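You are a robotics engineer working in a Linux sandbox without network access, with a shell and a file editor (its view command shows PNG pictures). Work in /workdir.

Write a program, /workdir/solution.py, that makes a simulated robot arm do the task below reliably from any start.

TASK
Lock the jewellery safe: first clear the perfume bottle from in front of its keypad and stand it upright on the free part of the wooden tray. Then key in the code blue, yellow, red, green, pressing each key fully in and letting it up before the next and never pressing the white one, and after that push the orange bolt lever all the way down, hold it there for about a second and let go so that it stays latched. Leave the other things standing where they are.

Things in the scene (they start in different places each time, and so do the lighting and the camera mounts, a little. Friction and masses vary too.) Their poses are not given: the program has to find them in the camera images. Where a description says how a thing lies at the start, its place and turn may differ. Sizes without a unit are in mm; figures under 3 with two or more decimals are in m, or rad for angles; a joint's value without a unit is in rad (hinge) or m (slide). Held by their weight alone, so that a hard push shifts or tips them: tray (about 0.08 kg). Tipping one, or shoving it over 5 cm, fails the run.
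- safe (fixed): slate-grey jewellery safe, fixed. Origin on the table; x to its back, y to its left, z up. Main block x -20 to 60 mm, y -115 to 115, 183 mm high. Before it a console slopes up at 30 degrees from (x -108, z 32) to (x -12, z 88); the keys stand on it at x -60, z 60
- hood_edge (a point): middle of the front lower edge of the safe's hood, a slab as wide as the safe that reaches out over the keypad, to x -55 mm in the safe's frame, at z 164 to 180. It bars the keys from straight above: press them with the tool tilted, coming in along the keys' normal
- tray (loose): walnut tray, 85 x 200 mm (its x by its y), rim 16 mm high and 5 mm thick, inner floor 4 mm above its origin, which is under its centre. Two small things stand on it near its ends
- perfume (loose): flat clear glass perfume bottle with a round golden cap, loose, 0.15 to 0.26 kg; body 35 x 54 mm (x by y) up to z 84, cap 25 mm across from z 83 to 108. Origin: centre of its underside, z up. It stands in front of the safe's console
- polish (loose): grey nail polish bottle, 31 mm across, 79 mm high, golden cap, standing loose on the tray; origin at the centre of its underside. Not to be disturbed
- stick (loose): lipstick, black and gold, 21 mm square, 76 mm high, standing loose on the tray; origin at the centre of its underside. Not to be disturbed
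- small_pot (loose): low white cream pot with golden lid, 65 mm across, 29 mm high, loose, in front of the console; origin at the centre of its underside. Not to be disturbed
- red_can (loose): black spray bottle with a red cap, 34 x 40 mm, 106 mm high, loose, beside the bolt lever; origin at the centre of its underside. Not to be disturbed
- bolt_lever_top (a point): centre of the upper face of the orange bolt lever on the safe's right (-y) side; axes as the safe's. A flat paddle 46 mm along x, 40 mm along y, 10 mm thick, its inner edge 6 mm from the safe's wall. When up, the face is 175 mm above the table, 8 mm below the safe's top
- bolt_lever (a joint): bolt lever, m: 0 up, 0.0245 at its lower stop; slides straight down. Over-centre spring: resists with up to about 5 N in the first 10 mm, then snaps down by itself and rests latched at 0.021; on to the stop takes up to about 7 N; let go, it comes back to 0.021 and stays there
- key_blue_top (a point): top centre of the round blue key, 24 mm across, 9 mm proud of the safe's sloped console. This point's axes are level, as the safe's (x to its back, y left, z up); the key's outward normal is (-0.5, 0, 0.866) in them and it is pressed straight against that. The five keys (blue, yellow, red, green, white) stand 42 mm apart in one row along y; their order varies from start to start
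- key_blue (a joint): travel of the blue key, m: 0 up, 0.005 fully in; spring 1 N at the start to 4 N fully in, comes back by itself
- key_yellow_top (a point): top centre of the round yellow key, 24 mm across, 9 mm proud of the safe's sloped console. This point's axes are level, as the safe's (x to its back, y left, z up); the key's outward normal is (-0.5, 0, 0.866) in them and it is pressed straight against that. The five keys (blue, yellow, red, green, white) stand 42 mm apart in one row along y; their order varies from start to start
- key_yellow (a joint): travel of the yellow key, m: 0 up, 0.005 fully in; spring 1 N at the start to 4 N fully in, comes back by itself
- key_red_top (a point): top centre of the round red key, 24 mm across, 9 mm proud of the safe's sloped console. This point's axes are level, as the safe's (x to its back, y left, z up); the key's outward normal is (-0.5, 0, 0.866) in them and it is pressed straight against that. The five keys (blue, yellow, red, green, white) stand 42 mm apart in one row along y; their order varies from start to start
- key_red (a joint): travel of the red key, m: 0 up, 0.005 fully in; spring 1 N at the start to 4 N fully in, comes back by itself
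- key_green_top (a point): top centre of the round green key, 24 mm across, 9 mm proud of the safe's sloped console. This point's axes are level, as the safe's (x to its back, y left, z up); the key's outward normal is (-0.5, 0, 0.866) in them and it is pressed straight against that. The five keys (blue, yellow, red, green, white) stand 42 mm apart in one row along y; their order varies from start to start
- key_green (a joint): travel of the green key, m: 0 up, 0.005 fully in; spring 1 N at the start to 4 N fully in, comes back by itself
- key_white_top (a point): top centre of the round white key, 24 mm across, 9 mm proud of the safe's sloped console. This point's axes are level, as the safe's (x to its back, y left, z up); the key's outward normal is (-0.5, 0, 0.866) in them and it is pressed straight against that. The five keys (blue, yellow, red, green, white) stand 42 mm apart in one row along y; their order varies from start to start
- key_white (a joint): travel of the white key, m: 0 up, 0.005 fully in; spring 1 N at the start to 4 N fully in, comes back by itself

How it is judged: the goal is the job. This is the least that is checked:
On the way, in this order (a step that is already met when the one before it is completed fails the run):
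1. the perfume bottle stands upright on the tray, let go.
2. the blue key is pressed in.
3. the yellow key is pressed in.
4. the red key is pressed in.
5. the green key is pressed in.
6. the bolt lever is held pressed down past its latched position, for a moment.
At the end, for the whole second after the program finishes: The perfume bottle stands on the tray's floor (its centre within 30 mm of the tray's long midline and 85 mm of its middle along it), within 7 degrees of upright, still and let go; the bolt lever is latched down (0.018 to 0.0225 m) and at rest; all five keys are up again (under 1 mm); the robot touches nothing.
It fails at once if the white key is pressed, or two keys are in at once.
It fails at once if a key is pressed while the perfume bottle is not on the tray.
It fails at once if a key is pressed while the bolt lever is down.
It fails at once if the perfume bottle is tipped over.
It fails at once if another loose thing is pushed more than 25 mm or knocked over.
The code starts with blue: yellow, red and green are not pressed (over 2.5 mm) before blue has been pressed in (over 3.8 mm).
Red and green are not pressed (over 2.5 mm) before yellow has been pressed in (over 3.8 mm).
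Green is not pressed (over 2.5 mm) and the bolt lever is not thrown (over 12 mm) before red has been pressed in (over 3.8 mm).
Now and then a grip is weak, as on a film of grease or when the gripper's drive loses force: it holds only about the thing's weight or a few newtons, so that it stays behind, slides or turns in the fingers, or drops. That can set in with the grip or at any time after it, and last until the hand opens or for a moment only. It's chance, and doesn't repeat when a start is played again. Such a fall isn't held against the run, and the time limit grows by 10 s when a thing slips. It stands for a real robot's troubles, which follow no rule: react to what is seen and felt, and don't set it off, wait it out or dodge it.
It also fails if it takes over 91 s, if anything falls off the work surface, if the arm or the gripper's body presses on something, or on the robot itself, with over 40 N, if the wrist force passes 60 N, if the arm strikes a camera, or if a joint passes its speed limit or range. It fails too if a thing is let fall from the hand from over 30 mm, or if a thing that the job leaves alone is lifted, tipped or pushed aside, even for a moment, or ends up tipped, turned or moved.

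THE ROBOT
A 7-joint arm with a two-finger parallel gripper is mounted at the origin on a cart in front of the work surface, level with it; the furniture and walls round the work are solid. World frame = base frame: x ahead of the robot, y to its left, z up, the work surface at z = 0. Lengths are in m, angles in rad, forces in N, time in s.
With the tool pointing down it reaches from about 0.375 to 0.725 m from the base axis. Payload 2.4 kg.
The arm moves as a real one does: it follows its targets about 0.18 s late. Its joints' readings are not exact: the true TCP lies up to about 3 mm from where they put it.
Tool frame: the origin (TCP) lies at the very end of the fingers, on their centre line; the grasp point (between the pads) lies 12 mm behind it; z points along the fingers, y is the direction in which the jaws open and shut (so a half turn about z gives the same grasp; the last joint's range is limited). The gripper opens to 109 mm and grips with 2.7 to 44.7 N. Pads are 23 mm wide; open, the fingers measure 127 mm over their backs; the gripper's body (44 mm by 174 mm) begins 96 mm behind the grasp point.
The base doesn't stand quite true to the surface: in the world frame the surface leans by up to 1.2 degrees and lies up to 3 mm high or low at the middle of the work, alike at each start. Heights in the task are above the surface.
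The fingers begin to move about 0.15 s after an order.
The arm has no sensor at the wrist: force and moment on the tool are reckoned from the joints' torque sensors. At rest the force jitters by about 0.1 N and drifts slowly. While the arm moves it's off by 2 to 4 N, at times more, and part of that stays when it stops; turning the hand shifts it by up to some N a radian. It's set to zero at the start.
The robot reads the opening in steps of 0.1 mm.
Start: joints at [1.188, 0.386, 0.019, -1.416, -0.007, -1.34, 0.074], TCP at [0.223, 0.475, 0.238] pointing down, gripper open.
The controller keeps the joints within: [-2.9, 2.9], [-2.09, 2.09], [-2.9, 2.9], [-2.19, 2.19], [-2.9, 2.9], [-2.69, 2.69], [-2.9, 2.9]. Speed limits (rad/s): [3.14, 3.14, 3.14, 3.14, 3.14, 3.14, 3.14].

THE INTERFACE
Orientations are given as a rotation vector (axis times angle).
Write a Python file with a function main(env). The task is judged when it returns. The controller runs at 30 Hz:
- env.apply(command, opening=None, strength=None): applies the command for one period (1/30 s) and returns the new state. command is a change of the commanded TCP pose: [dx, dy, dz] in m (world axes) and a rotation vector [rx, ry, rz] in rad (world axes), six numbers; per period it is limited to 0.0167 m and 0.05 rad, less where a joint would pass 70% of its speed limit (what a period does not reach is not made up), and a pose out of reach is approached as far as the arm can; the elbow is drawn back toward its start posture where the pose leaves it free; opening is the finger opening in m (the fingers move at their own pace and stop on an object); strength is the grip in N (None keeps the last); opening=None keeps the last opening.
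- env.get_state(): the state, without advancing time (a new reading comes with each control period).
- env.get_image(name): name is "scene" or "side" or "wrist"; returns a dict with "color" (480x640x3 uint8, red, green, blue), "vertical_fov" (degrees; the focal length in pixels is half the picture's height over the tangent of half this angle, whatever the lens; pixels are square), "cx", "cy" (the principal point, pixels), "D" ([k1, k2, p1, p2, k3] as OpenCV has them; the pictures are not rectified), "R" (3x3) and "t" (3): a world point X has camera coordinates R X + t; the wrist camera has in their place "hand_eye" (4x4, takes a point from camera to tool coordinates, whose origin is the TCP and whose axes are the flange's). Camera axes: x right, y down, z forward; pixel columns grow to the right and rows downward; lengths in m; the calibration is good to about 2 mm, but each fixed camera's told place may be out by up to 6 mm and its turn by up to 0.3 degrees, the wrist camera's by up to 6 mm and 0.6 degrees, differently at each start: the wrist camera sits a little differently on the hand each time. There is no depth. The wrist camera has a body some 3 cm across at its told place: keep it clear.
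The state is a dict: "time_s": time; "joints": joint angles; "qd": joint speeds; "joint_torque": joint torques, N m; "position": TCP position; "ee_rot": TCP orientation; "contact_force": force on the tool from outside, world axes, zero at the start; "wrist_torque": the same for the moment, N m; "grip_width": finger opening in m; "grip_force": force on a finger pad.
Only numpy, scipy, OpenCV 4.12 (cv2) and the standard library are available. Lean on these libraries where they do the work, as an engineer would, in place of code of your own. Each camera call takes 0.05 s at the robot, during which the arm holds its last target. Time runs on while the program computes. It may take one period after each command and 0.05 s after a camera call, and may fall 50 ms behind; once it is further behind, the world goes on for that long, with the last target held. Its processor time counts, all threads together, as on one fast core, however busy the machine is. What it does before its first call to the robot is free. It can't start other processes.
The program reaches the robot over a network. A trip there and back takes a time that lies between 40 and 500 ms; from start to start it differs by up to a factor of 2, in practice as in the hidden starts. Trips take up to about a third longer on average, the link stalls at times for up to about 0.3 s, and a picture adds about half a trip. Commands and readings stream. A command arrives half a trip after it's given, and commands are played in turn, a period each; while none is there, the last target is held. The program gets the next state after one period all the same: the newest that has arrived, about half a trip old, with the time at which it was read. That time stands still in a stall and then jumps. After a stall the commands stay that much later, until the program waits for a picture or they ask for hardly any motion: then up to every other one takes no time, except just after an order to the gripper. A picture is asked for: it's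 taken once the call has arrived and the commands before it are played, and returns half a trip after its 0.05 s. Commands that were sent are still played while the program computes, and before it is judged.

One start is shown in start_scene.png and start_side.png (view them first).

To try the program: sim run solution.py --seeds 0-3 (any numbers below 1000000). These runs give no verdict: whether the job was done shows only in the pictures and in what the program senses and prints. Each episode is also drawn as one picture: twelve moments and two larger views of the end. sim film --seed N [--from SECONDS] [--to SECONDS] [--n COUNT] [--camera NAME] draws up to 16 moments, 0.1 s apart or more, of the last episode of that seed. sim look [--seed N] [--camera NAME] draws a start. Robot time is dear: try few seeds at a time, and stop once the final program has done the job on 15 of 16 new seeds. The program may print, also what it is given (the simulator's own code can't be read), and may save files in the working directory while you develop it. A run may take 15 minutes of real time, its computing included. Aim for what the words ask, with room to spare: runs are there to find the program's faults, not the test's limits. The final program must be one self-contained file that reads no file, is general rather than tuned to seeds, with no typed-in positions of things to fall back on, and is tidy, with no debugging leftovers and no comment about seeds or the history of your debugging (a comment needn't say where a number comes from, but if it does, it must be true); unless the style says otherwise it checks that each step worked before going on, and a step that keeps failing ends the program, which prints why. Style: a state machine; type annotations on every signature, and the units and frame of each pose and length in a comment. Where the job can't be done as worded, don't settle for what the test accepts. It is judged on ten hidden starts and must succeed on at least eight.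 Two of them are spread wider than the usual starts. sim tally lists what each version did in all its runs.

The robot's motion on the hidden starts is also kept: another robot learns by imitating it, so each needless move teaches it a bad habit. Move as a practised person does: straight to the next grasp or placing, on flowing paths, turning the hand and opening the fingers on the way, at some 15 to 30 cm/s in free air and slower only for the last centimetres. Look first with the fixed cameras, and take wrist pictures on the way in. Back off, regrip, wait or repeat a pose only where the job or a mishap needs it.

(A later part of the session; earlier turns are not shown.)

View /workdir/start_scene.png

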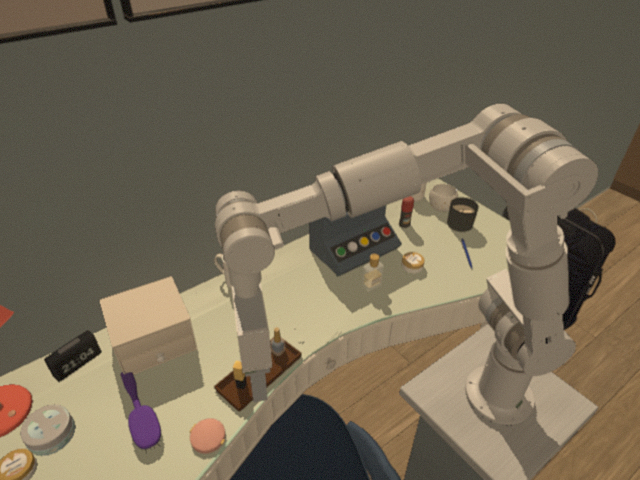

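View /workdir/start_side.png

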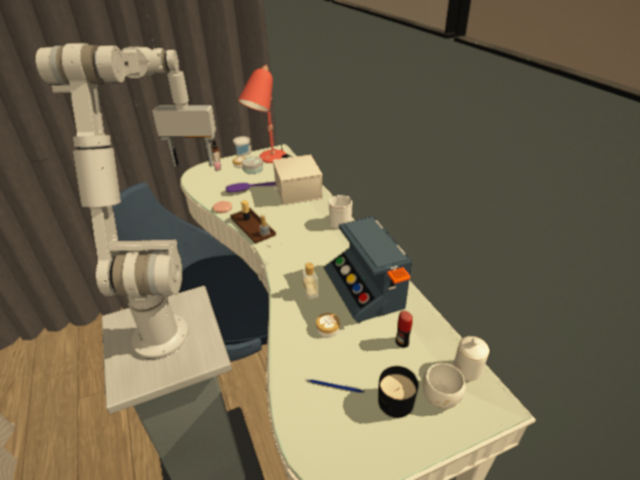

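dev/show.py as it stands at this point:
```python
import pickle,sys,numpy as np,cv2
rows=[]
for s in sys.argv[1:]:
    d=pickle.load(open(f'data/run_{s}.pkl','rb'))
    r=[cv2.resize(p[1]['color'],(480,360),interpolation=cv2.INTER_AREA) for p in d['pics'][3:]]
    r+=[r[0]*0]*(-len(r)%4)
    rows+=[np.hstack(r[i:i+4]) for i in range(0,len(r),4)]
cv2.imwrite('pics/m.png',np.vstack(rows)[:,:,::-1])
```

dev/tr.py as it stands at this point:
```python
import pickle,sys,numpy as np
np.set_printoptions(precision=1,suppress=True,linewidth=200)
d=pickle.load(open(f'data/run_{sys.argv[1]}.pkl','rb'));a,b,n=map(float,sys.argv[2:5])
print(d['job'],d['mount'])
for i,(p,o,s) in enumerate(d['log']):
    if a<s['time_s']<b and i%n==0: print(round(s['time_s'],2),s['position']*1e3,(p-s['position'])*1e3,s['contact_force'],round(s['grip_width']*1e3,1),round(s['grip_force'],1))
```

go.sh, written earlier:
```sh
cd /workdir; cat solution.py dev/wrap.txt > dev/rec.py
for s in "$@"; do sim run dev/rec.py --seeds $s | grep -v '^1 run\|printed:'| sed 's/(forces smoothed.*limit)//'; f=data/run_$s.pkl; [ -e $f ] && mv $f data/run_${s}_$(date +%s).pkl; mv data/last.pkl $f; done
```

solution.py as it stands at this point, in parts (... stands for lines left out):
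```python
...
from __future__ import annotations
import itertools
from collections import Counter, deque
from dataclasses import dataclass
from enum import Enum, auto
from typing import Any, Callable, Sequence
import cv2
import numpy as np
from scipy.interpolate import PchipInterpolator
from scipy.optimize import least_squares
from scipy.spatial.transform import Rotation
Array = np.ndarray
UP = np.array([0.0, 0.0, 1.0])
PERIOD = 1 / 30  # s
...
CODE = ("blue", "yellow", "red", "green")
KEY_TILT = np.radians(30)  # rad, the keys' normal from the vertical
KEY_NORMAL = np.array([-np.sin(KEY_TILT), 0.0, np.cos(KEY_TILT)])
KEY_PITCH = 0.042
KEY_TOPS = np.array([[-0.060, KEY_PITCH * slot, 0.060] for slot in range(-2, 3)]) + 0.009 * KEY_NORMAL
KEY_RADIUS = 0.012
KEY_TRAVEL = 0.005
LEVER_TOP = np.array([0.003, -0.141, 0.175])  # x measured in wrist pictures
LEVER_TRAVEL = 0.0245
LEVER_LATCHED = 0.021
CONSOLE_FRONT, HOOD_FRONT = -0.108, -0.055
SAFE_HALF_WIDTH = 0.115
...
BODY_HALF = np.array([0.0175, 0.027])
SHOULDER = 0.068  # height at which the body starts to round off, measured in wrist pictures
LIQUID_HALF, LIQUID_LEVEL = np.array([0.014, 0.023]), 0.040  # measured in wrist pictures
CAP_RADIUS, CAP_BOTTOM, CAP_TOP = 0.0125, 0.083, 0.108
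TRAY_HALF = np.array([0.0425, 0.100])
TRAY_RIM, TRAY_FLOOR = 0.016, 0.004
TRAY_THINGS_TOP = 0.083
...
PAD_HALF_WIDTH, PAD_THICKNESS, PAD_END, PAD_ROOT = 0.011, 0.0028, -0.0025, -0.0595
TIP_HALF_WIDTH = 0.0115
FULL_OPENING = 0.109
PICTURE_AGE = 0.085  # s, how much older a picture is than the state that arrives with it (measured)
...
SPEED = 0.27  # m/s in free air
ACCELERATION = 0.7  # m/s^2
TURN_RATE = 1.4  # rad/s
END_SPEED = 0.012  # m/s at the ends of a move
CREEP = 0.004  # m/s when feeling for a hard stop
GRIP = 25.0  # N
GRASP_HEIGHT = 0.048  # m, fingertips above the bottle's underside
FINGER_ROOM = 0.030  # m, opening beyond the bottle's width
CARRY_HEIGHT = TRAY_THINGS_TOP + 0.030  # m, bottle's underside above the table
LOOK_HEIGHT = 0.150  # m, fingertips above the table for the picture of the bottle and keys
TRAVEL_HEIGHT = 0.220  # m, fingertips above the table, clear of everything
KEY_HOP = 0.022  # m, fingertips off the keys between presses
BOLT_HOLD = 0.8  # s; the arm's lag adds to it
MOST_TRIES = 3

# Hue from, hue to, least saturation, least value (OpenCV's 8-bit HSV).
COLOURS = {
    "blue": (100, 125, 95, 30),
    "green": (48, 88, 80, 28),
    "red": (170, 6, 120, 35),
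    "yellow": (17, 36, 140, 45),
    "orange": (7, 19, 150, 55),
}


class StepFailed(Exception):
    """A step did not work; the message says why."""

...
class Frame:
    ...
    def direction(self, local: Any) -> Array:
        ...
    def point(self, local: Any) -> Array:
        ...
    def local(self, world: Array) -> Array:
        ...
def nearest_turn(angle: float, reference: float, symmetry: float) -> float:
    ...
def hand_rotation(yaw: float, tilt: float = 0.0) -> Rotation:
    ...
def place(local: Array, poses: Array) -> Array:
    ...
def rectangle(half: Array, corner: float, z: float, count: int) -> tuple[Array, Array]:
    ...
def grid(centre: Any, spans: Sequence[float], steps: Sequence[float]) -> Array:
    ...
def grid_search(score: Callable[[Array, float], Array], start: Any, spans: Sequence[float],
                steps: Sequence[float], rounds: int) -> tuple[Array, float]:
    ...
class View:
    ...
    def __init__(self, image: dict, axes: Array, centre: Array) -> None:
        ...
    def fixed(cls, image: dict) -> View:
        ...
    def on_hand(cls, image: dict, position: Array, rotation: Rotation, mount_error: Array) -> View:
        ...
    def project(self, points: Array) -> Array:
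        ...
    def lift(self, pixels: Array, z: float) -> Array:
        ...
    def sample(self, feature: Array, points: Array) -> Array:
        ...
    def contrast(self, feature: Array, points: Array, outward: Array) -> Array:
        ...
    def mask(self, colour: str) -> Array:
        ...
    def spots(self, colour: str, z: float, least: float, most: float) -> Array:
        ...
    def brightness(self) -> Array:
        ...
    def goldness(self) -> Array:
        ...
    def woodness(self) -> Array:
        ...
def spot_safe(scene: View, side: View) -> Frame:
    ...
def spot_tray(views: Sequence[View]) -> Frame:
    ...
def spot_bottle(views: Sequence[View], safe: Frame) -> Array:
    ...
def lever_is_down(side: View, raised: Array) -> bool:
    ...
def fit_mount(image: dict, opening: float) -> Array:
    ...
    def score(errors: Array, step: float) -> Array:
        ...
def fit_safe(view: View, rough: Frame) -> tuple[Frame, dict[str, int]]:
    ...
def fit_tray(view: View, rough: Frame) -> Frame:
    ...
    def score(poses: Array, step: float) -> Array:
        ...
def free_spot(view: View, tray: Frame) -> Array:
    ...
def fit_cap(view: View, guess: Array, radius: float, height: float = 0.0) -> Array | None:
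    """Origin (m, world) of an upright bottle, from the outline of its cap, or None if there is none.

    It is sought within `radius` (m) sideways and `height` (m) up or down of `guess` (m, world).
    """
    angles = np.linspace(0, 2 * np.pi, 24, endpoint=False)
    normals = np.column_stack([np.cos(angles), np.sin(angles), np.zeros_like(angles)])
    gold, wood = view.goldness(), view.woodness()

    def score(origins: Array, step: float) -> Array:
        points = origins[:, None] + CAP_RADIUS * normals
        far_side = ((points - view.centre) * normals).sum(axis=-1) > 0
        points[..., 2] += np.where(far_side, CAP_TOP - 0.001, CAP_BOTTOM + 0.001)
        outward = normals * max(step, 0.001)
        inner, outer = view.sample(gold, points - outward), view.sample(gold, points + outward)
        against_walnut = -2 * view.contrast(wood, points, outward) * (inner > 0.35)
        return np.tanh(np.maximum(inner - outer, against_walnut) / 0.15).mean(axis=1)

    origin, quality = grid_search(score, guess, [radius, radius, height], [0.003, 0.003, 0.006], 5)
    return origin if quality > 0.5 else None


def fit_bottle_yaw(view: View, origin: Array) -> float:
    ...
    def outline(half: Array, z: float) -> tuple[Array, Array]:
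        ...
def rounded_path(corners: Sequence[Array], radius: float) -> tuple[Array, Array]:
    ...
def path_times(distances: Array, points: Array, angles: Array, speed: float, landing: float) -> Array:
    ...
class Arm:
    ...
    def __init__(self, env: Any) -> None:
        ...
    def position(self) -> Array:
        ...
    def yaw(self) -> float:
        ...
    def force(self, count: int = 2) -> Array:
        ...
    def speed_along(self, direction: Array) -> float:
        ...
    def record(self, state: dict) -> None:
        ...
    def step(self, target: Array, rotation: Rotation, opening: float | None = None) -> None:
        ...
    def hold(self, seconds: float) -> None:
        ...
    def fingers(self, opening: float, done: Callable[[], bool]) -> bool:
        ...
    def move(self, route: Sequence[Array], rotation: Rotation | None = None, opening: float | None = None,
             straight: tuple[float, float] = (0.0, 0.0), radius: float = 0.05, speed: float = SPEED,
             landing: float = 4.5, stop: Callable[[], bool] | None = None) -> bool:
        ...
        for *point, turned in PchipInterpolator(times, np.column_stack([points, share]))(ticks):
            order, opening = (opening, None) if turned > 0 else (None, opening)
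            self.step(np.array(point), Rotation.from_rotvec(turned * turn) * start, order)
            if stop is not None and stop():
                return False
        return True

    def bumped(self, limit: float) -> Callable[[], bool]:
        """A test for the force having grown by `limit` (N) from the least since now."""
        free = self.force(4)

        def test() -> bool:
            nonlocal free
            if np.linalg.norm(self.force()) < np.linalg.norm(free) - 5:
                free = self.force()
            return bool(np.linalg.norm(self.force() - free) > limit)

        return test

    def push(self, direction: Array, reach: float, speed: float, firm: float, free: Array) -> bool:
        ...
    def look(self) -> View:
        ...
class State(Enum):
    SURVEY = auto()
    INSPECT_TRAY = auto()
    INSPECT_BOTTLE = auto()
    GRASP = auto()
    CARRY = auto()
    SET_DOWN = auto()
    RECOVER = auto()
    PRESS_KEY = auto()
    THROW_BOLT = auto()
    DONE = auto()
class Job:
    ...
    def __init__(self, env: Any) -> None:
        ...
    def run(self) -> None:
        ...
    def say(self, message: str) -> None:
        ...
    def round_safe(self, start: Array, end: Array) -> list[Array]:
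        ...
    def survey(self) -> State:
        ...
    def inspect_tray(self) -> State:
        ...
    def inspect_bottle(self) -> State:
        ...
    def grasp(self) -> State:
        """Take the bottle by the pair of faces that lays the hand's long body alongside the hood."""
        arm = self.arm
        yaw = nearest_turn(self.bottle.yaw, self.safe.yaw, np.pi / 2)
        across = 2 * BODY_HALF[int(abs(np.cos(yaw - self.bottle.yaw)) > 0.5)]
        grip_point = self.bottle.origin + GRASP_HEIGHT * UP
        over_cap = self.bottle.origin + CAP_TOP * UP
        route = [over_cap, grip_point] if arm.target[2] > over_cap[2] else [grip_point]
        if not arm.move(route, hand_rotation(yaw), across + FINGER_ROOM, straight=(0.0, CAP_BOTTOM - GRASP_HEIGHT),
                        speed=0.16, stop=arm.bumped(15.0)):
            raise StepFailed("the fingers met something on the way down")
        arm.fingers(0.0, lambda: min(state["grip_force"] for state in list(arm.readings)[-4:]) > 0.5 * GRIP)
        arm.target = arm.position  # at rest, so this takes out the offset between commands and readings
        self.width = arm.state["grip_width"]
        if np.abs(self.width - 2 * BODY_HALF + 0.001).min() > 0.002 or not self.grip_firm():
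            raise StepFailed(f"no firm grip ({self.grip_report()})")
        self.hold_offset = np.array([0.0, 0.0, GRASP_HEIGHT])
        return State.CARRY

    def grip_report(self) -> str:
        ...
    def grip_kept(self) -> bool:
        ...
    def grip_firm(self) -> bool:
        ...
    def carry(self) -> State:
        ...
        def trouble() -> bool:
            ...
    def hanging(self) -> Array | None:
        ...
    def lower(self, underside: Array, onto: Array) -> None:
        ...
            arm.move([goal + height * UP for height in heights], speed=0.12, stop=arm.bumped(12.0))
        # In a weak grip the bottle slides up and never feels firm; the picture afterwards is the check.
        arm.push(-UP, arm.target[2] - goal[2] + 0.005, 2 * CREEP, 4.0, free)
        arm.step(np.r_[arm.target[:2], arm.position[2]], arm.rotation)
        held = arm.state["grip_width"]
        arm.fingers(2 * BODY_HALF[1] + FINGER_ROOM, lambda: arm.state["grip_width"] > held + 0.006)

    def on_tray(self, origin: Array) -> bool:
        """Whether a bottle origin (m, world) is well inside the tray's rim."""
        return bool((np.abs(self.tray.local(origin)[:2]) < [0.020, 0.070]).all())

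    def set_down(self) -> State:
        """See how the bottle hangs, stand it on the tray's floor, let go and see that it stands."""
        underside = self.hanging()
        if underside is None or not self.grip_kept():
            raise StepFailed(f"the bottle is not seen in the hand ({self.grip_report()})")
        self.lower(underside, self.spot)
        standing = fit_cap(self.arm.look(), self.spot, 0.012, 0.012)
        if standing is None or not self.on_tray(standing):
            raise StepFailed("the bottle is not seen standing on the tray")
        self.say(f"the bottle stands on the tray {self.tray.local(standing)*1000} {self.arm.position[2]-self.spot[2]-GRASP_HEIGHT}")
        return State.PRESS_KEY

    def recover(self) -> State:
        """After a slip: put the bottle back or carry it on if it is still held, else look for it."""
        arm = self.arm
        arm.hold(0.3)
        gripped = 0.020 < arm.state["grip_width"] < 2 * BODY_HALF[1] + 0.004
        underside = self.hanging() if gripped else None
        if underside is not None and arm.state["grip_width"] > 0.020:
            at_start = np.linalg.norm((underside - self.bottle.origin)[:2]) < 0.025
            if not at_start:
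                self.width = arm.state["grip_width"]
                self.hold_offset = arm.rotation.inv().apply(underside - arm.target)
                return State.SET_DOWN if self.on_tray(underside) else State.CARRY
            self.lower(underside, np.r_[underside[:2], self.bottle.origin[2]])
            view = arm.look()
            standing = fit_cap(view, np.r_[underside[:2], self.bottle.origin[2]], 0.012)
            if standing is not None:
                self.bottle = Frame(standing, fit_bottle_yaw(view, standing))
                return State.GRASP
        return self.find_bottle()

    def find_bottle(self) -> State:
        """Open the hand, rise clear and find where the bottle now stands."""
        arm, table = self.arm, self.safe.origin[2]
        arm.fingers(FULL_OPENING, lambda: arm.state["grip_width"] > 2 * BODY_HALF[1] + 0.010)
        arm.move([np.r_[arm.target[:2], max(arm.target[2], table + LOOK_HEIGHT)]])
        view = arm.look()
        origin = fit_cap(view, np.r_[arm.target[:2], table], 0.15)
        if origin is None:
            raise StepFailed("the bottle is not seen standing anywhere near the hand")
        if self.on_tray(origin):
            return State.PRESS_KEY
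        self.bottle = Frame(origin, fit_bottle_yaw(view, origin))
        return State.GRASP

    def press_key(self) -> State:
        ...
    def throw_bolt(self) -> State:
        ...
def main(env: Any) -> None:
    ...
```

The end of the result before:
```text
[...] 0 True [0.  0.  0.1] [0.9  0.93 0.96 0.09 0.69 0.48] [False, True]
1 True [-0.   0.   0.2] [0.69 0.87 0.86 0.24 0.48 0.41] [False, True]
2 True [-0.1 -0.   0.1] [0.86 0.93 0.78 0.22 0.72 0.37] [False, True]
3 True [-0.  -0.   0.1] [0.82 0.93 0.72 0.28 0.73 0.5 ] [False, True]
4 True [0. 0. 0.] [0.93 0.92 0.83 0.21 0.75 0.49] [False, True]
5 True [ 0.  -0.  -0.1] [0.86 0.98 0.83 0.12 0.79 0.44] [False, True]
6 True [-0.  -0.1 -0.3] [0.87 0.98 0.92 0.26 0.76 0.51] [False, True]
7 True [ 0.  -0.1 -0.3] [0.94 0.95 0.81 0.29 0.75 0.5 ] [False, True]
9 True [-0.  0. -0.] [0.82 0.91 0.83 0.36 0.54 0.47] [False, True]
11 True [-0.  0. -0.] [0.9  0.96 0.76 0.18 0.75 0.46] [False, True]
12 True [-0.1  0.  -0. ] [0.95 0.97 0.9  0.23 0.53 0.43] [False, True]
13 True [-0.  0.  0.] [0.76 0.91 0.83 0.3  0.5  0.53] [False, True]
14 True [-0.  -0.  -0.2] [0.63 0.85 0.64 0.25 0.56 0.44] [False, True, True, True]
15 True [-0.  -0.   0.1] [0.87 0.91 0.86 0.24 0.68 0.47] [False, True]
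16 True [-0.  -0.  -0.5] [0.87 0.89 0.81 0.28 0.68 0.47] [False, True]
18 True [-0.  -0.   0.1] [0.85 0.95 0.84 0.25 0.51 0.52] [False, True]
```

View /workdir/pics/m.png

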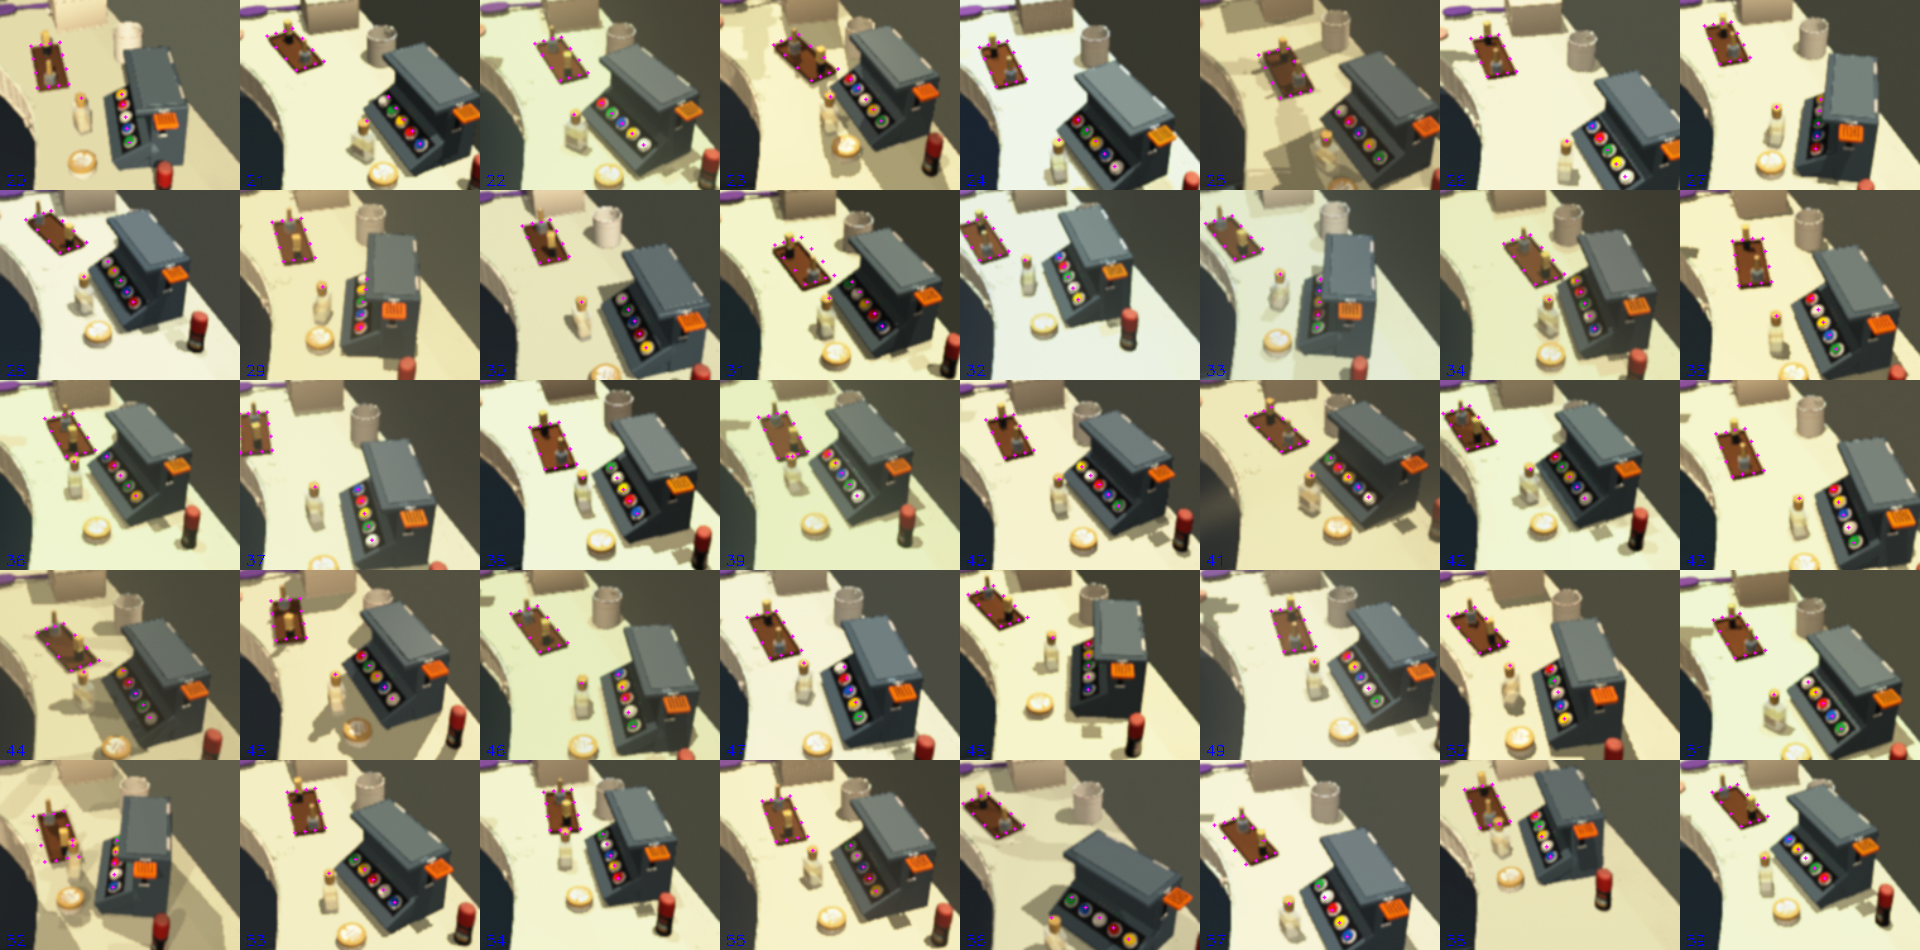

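```bash
cd /workdir; python3 - <<'E'
s=open('solution.py').read()
def rep(a,b):
    global s
    assert s.count(a)==1,a
    s=s.replace(a,b)
def between(a,b,new):
    global s
    i=s.index(a);j=s.index(b,i);s=s[:i]+new+s[j:]
rep('"orange": (7, 19,','"orange": (7, 22,')
rep("    return origin if quality > 0.5 else None","    least = 0.45 if radius < 0.02 else 0.62  # a wide search meets more look-alikes\n    return origin if quality > least else None")
between("    def bumped(","    def push(",'''    def bumped(self, limit: float) -> Callable[[], bool]:
        """A test for the force on the tool having changed by `limit` (N) from what it is now."""
        free = self.force(4)
        return lambda: bool(np.linalg.norm(self.force() - free) > limit)

''')
rep("        self.hold_offset = np.array([0.0, 0.0, GRASP_HEIGHT])\n","")
rep("""        self.width = arm.state["grip_width"]
        if np.abs(self.width - 2 * BODY_HALF + 0.001).min() > 0.002 or not self.grip_firm():
            raise StepFailed(f"no firm grip ({self.grip_report()})")
""","""        self.width, self.hold_offset = arm.state["grip_width"], np.array([0.0, 0.0, GRASP_HEIGHT])
        squeeze = 2 * BODY_HALF - self.width  # m; a grip across the corners is wider than the faces
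        if not (((squeeze > -0.001) & (squeeze < 0.004)).any() and self.grip_firm()):
            raise StepFailed(f"no firm, flat grip ({self.grip_report()})")
""")
between("    def on_tray(","    def set_down(",'''    def in_place(self, origin: Array) -> bool:
        """Whether a bottle origin (m, world) is inside the tray's rim, on or over its free part."""
        return bool((np.abs(self.tray.local(origin) - self.tray.local(self.spot))[:2] < [0.020, 0.030]).all())

''')
s=s.replace("self.on_tray(","self.in_place(")
between("        self.say(f\"the bottle stands on the tray {","        return State.PRESS_KEY",'''        self.say(f"the bottle stands on the tray, {self.tray.local(standing)[0] * 1000:+.1f} mm from its midline")
''')
rep("""            return State.PRESS_KEY
        self.bottle = Frame(origin, fit_bottle_yaw(view, origin))
""","""            self.say("the bottle stands on the tray")
            return State.PRESS_KEY
        if (np.abs(self.tray.local(origin)[:2]) < TRAY_HALF + 0.02).all():
            raise StepFailed("the bottle is lost among the things on the tray")
        self.bottle = Frame(origin, fit_bottle_yaw(view, origin))
""")
open('solution.py','w').write(s)
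w=open('dev/wrap.txt').read()
w=w.replace("            st=env.apply(c,**k);","            k=fault(s,k)\n            st=env.apply(c,**k);").replace("_main=main","def fault(s,k): return k\n#F")
open('dev/wrap.txt','w').write(w)
E
cat > dev/inj.sh <<'E'
# usage: seed trigger_expr frames mask_force
cd /workdir; cat solution.py dev/wrap.txt > dev/rec.py
cat >> dev/rec.py <<EE
_n=[-1,None]
def fault(s,k):
    if not s.log: return k
    st=s.log[-1][2]
    if _n[1] is None and st['grip_force']>15: _n[1]=s.p.copy()
    if _n[0]<0 and _n[1] is not None:
        dz=s.p[2]-_n[1][2];dxy=np.linalg.norm((s.p-_n[1])[:2])
        if $2: _n[0]=0;print('inject',st['time_s']);return dict(opening=0.0545,strength=25.)
    elif _n[0]>=0:
        _n[0]+=1
        if _n[0]==$3: return dict(opening=0.0,strength=25.)
    return k
if $4:
    Job.grip_firm=Job.grip_kept
    Job.grip_kept=lambda self: abs(self.arm.state["grip_width"]-self.width)<0.003
    Job.grip_firm=Job.grip_kept
EE
sim run dev/rec.py --seeds $1 | grep -v '^1 run\|printed:'| sed 's/(forces smoothed.*limit)//'; mv data/last.pkl data/run_i$1.pkl
E
python3 dev/t9.py | cut -c1-60 | sed -n '21,26p;61,80p' | tail -22 | head -8; bash dev/go.sh 14 56; bash dev/inj.sh 20 'dz>0.001' 12 True; bash dev/inj.sh 21 'dxy>0.10' 3 False
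```

```text
20 [585. -55.] -19 keyr 0.51 tray [443. 305.] -11 b [-166.  
21 [638. -53.] -1 keyr 0.575 tray [449. 397.] 8 b [-160.   -
22 [588. -44.] 10 keyr 0.51 tray [503. 319.] 2 b [-160.   51
23 [629.   7.] 2 keyr 0.565 tray [507. 286.] 14 b [-154.    
24 [569. -97.] 5 keyr 0.498 tray [413. 335.] -1 b [-148.   1
25 [ 596. -129.] 5 keyr 0.527 tray [484. 208.] -3 b [-154.  
0 True [0.  0.  0.1] [0.9  0.93 0.96 0.09 0.69 0.48] [False,
1 True [-0.   0.   0.2] [0.69 0.87 0.86 0.24 0.48 0.41] [Fal
seed 14: ran (31.63 s, 0.05 s of it while the program computed)
  peaks : {'wrist_N': 21.28, 'joint_speed': 0.23}
     12.4 s  the bottle stands on the tray, -1.3 mm from its midline
     17.8 s  the blue key bottomed -1.0 mm from where expected
     20.1 s  the yellow key bottomed +0.5 mm from where expected
     22.3 s  the red key bottomed +0.5 mm from where expected
     24.4 s  the green key bottomed -0.3 mm from where expected
     30.0 s  the lever stopped 25.8 mm down and stays latched
     30.0 s  the safe is locked
seed 14 drawn, picture: /workdir/pics/film_88_14.png
seed 56: ran (34.09 s)
  peaks : {'wrist_N': 20.11, 'joint_speed': 0.25}
     13.4 s  the bottle stands on the tray, -1.7 mm from its midline
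     18.3 s  the blue key bottomed +0.1 mm from where expected
     21.2 s  the yellow key bottomed -1.0 mm from where expected
     23.5 s  the red key bottomed +0.4 mm from where expected
     25.9 s  the green key bottomed +0.8 mm from where expected
     32.3 s  the lever stopped 26.1 mm down and stays latched
     32.3 s  the safe is locked
seed 56 drawn, picture: /workdir/pics/film_89_56.png
seed 20: ran (31.82 s, 0.11 s of it while the program computed)
  peaks : {'wrist_N': 25.05, 'joint_speed': 0.36}
    inject 6.25
      7.0 s  CARRY failed: the grip gave way (45 mm, 0 N)
     14.9 s  the bottle stands on the tray, +1.1 mm from its midline
     19.0 s  the blue key bottomed -0.0 mm from where expected
     20.9 s  the yellow key bottomed +1.0 mm from where expected
     22.8 s  the red key bottomed -0.3 mm from where expected
     25.4 s  the green key bottomed -1.1 mm from where expected
     30.1 s  the lever stopped 24.8 mm down and stays latched
     30.1 s  the safe is locked
seed 20 drawn, picture: /workdir/pics/film_90_20.png
seed 21: ran (12.57 s, 0.25 s of it while the program computed)
  peaks : {'wrist_N': 4.09, 'joint_speed': 0.38}
    inject 7.775
      8.3 s  CARRY failed: the grip gave way (49 mm, 0 N)
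      9.7 s  RECOVER failed: the bottle is not seen standing anywhere near the hand
     10.4 s  RECOVER failed: the bottle is not seen standing anywhere near the hand
     11.1 s  RECOVER failed: the bottle is not seen standing anywhere near the hand
     11.1 s  giving up: RECOVER keeps failing
seed 21 drawn, picture: /workdir/pics/film_91_21.png
```

```bash
cd /workdir; python3 dev/show.py i20 i21; python3 dev/tr.py i21 7.6 9 1 | tail -n +2;python3 dev/tr.py i20 6.2 10 3 | tail -n +2; sim film --seed 21 --from 7.8 --to 9.0 --n 12 --camera side
```

View /workdir/pics/m.png

```text
7.64 [475.  -48.6 143.8] [-1.9 62.1 12.6] [ 1.5 -1.  -2.4] 52.4 25.0
7.67 [474.9 -46.5 145.6] [-2.1 69.  10.8] [ 2.1 -0.2 -3.2] 52.4 25.0
7.7 [474.8 -43.7 147.8] [-2.3 75.2  8.6] [ 1.2  0.3 -1.5] 52.4 25.0
7.73 [474.7 -40.8 150. ] [-2.6 81.2  6.4] [ 0.9 -1.  -2.5] 52.4 25.0
7.78 [474.7 -36.3 152.5] [-2.8 85.8  3.9] [ 2.5 -1.9 -2.3] 52.4 25.0
7.81 [474.6 -31.1 154.2] [-3.1 89.5  2.2] [ 1.7 -0.7 -2. ] 52.4 25.0
7.83 [474.5 -26.3 155.1] [-3.4 93.7  1.3] [ 2.4 -0.9 -2.6] 52.4 25.0
7.87 [474.4 -18.8 156.3] [-3.6 95.2  0.1] [ 1.4 -1.7 -2.5] 52.4 25.0
7.91 [474.7  -7.8 157.3] [-4.2 93.1 -0.9] [ 1.  -1.6 -2.5] 52.4 25.0
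7.93 [475.4  -0.3 157.7] [-5.2 94.6 -1.3] [ 1.5  0.7 -2.6] 52.4 25.0
7.97 [476.5  11.6 158.1] [-6.7 91.7 -1.7] [ 2.8  0.6 -2.9] 52.4 25.0
8.01 [476.2  21.2 158.4] [-6.7 91.1 -2. ] [ 1.  -0.7 -1.7] 52.4 25.0
8.04 [475.6  30.8 158.5] [-6.4 90.5 -2.1] [ 0.9 -1.2 -2.1] 52.4 25.0
8.07 [475.1  40.1 158.5] [-6.2 90.1 -2.1] [ 0.2  0.  -2.4] 52.4 25.0
8.11 [474.6  48.7 158.5] [-6.1 90.5 -2.1] [ 1.3 -0.9 -0.6] 52.6 1.5
8.14 [474.2  57.4 158.7] [-6.  90.8 -2.3] [ 0.7 -0.   0.8] 53.6 0.0
8.17 [473.8  64.  158.6] [-5.9 93.1 -2.2] [3.3 0.5 0.3] 54.0 0.0
8.21 [473.   75.2 158.4] [-5.4 90.9 -2. ] [ 1.2  0.4 -0.4] 54.1 0.0
8.24 [472.1  84.  158.6] [-4.9 91.1 -2.2] [ 1.6  0.3 -0.9] 52.0 0.0
8.27 [471.4  90.7 159. ] [-4.6 93.4 -2.6] [ 1.9 -0.5  0.4] 49.4 0.0
8.29 [470.8  97.3 159.4] [-3.9 86.8 -3. ] [-0.2  0.6 -0.5] 46.5 0.0
8.32 [470.  106.1 159.7] [-3.2 78.  -3.3] [ 1.1 -1.   0.2] 42.0 0.0
8.37 [469.7 117.3 159.9] [-2.8 66.8 -3.5] [ 0.1 -1.1  0.4] 36.1 0.0
8.4 [469.4 126.3 160. ] [-2.5 57.8 -3.6] [1.4 0.1 0.9] 31.4 0.0
8.43 [469.  135.2 160.1] [-2.1 48.8 -3.7] [ 2.3 -0.2  0.1] 26.5 0.0
8.47 [468.5 146.4 160.2] [-1.7 37.7 -3.8] [ 0.5 -0.4  0.5] 20.4 0.0
8.5 [468.2 153.1 160.2] [-1.4 30.9 -3.8] [ 1.8 -0.7  0.2] 16.8 0.0
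8.54 [467.9 164.3 160.2] [-1.1 19.7 -3.8] [-0.6  0.6  0.6] 10.7 0.0
8.57 [468.5 172.2 160.1] [-1.6 11.9 -3.7] [1.8 1.2 0.1] 5.9 0.0
8.6 [468.2 176.  160. ] [-1.3  8.  -3.6] [1.7 1.2 0.5] 3.5 0.0
8.64 [467.7 179.8 159.8] [-0.8  4.3 -3.4] [ 1.3  0.7 -0.4] 1.4 0.0
8.68 [467.5 181.3 159.5] [-0.7  2.8 -3.1] [ 0.8  0.6 -0.3] 0.7 0.0
8.7 [467.5 182.1 159.4] [-0.6  1.9 -3. ] [ 1.5 -0.7  0. ] 0.4 0.0
8.74 [467.4 183.2 159.1] [-0.5  0.9 -2.7] [ 0.4 -0.  -0.7] 0.4 0.0
8.78 [467.4 183.4 158.9] [-0.6  0.7 -2.5] [ 1.  -0.2  0.2] 0.4 0.0
8.81 [467.6 183.2 158.8] [-0.7  0.8 -2.4] [ 0.9 -0.7  0.4] 0.4 0.0
8.83 [467.6 183.1 158.7] [-0.8  0.9 -2.3] [ 1.1 -0.9  0.2] 0.4 0.0
8.88 [467.7 183.  158.5] [-0.8  1.1 -2.1] [ 0.9 -0.3 -0.1] 0.4 0.0
8.9 [467.7 182.9 158.4] [-0.8  1.2 -2. ] [ 1.1 -0.1 -0.1] 0.4 0.0
8.93 [467.7 182.8 158.4] [-0.8  1.2 -2. ] [ 1.3  0.1 -0. ] 2.2 0.0
8.97 [467.7 182.7 158.3] [-0.9  1.3 -1.9] [0.9 0.6 0.1] 6.3 0.0
6.22 [439.1  44.1  44.2] [-0.7  1.  -0.7] [ 4.7 -1.2  4. ] 52.4 25.0
6.32 [439.1  44.1  44.2] [-0.6  1.   6.2] [ 4.4 -1.   6.9] 52.4 25.0
6.42 [439.1  44.1  44.3] [-0.7  1.  19.8] [ 4.5 -0.7  1.3] 52.4 25.0
6.52 [436.   43.5  47.2] [ 2.4  1.6 37.4] [ 5.3 -1.7  0.5] 53.4 0.0
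6.61 [436.2  43.4  57. ] [ 2.2  1.8 53. ] [ 4.2 -2.7 -0.6] 54.3 0.0
6.7 [437.9  43.4  72.2] [ 0.6  4.5 57.8] [ 4.6 -1.1 -0.2] 54.4 0.0
6.82 [438.4  43.1  97.8] [ 0.1 12.6 45.7] [ 5.3 -0.6 -0.7] 54.4 0.0
6.92 [438.9  43.6 119.1] [-0.2 24.8 32.8] [ 4.8 -1.4  0.5] 52.8 0.0
7.01 [439.   47.1 134.3] [-0.2 33.  20.5] [ 4.9 -1.6  0.9] 42.0 0.0
7.12 [438.5  57.9 146.7] [ 0.3 22.1  8.2] [ 5.3 -2.1  1.6] 26.5 0.0
7.21 [438.5  70.5 152.3] [0.2 9.5 2.5] [ 3.7 -0.8  0.9] 13.1 0.0
7.32 [439.2  76.9 154.8] [-0.5  3.1  0. ] [ 3.4 -0.7 -0.7] 1.7 0.0
7.41 [439.2  78.  155.5] [-0.4  2.  -0.7] [ 4.3 -0.9 -0.3] 0.4 0.0
7.52 [439.2  78.4 155.9] [-0.5  1.6 -1.1] [ 3.6 -0.3  0.3] 0.4 0.0
7.62 [439.3  78.7 156.1] [-0.5  1.3 -1.3] [ 4.3 -0.6 -0.5] 9.5 0.0
7.72 [439.3  78.9 156.2] [-0.6  1.1 -1.4] [ 3.7 -0.2 -0.2] 23.6 0.0
7.82 [439.3  79.1 156.3] [-0.6  0.9 -1.5] [4.1 0.1 0.1] 38.2 0.0
7.92 [439.3  79.2 156.4] [-0.6  0.8 -1.5] [ 4.4 -0.2  0. ] 52.8 0.0
8.01 [439.3  79.4 156.4] [-0.6  0.7 -1.5] [ 4.4 -0.   0.1] 66.4 0.0
8.42 [439.5  79.1 156.4] [-0.9 -0.4 -3.5] [ 3.9 -0.4 -0.1] 108.7 0.0
8.5 [439.5  79.  156.4] [ -1.7  -5.2 -10.9] [ 4.  -0.3 -0.1] 108.9 0.0
8.61 [439.9  78.4 156.3] [ -3.4 -12.8 -23. ] [4.1 0.1 0. ] 107.3 0.0
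8.71 [440.7  75.7 152.1] [ -5.4 -18.4 -31.9] [3.6 0.8 1.3] 95.3 0.0
8.82 [439.   68.6 141.4] [ -4.7 -17.9 -35.3] [4.6 0.6 1.8] 85.4 0.0
8.91 [437.6  61.2 130.2] [ -3.9 -15.  -39. ] [3.7 0.3 1.9] 84.2 0.0
9.02 [436.   53.2 115.7] [ -2.6  -8.9 -40. ] [ 4.7 -0.9  1.1] 84.0 0.0
9.12 [434.7  46.9 101.2] [ -1.4  -2.7 -38.7] [ 4.3 -0.4  1.5] 84.0 0.0
9.21 [434.4  42.6  87.4] [ -1.1   1.6 -33.4] [ 4.4 -1.1  0.4] 84.0 0.0
9.32 [434.   41.1  72.3] [ -0.7   3.1 -23.8] [ 4.3 -1.   1.2] 84.0 0.0
9.42 [434.   40.4  61.8] [ -0.6   3.8 -16.8] [ 5.6 -1.7  2.4] 84.0 0.0
9.52 [434.1  41.1  54.3] [ -0.8   3.1 -11.6] [ 5.5 -0.1  1.2] 84.0 0.0
9.62 [434.1  41.9  49.3] [-0.8  2.3 -8.1] [ 5.1 -1.5  0.8] 84.0 0.0
9.72 [434.   42.4  46.1] [-0.7  1.8 -4.8] [ 6.  -1.4  1.3] 84.0 0.0
9.82 [434.   42.8  44. ] [-0.7  1.4 -2.8] [ 4.8 -1.7  1. ] 84.0 0.0
9.91 [434.   43.1  43.2] [-0.7  1.1 -2. ] [ 4.6 -1.   1.9] 79.9 0.0
picture: /workdir/pics/part_1_21.png
```

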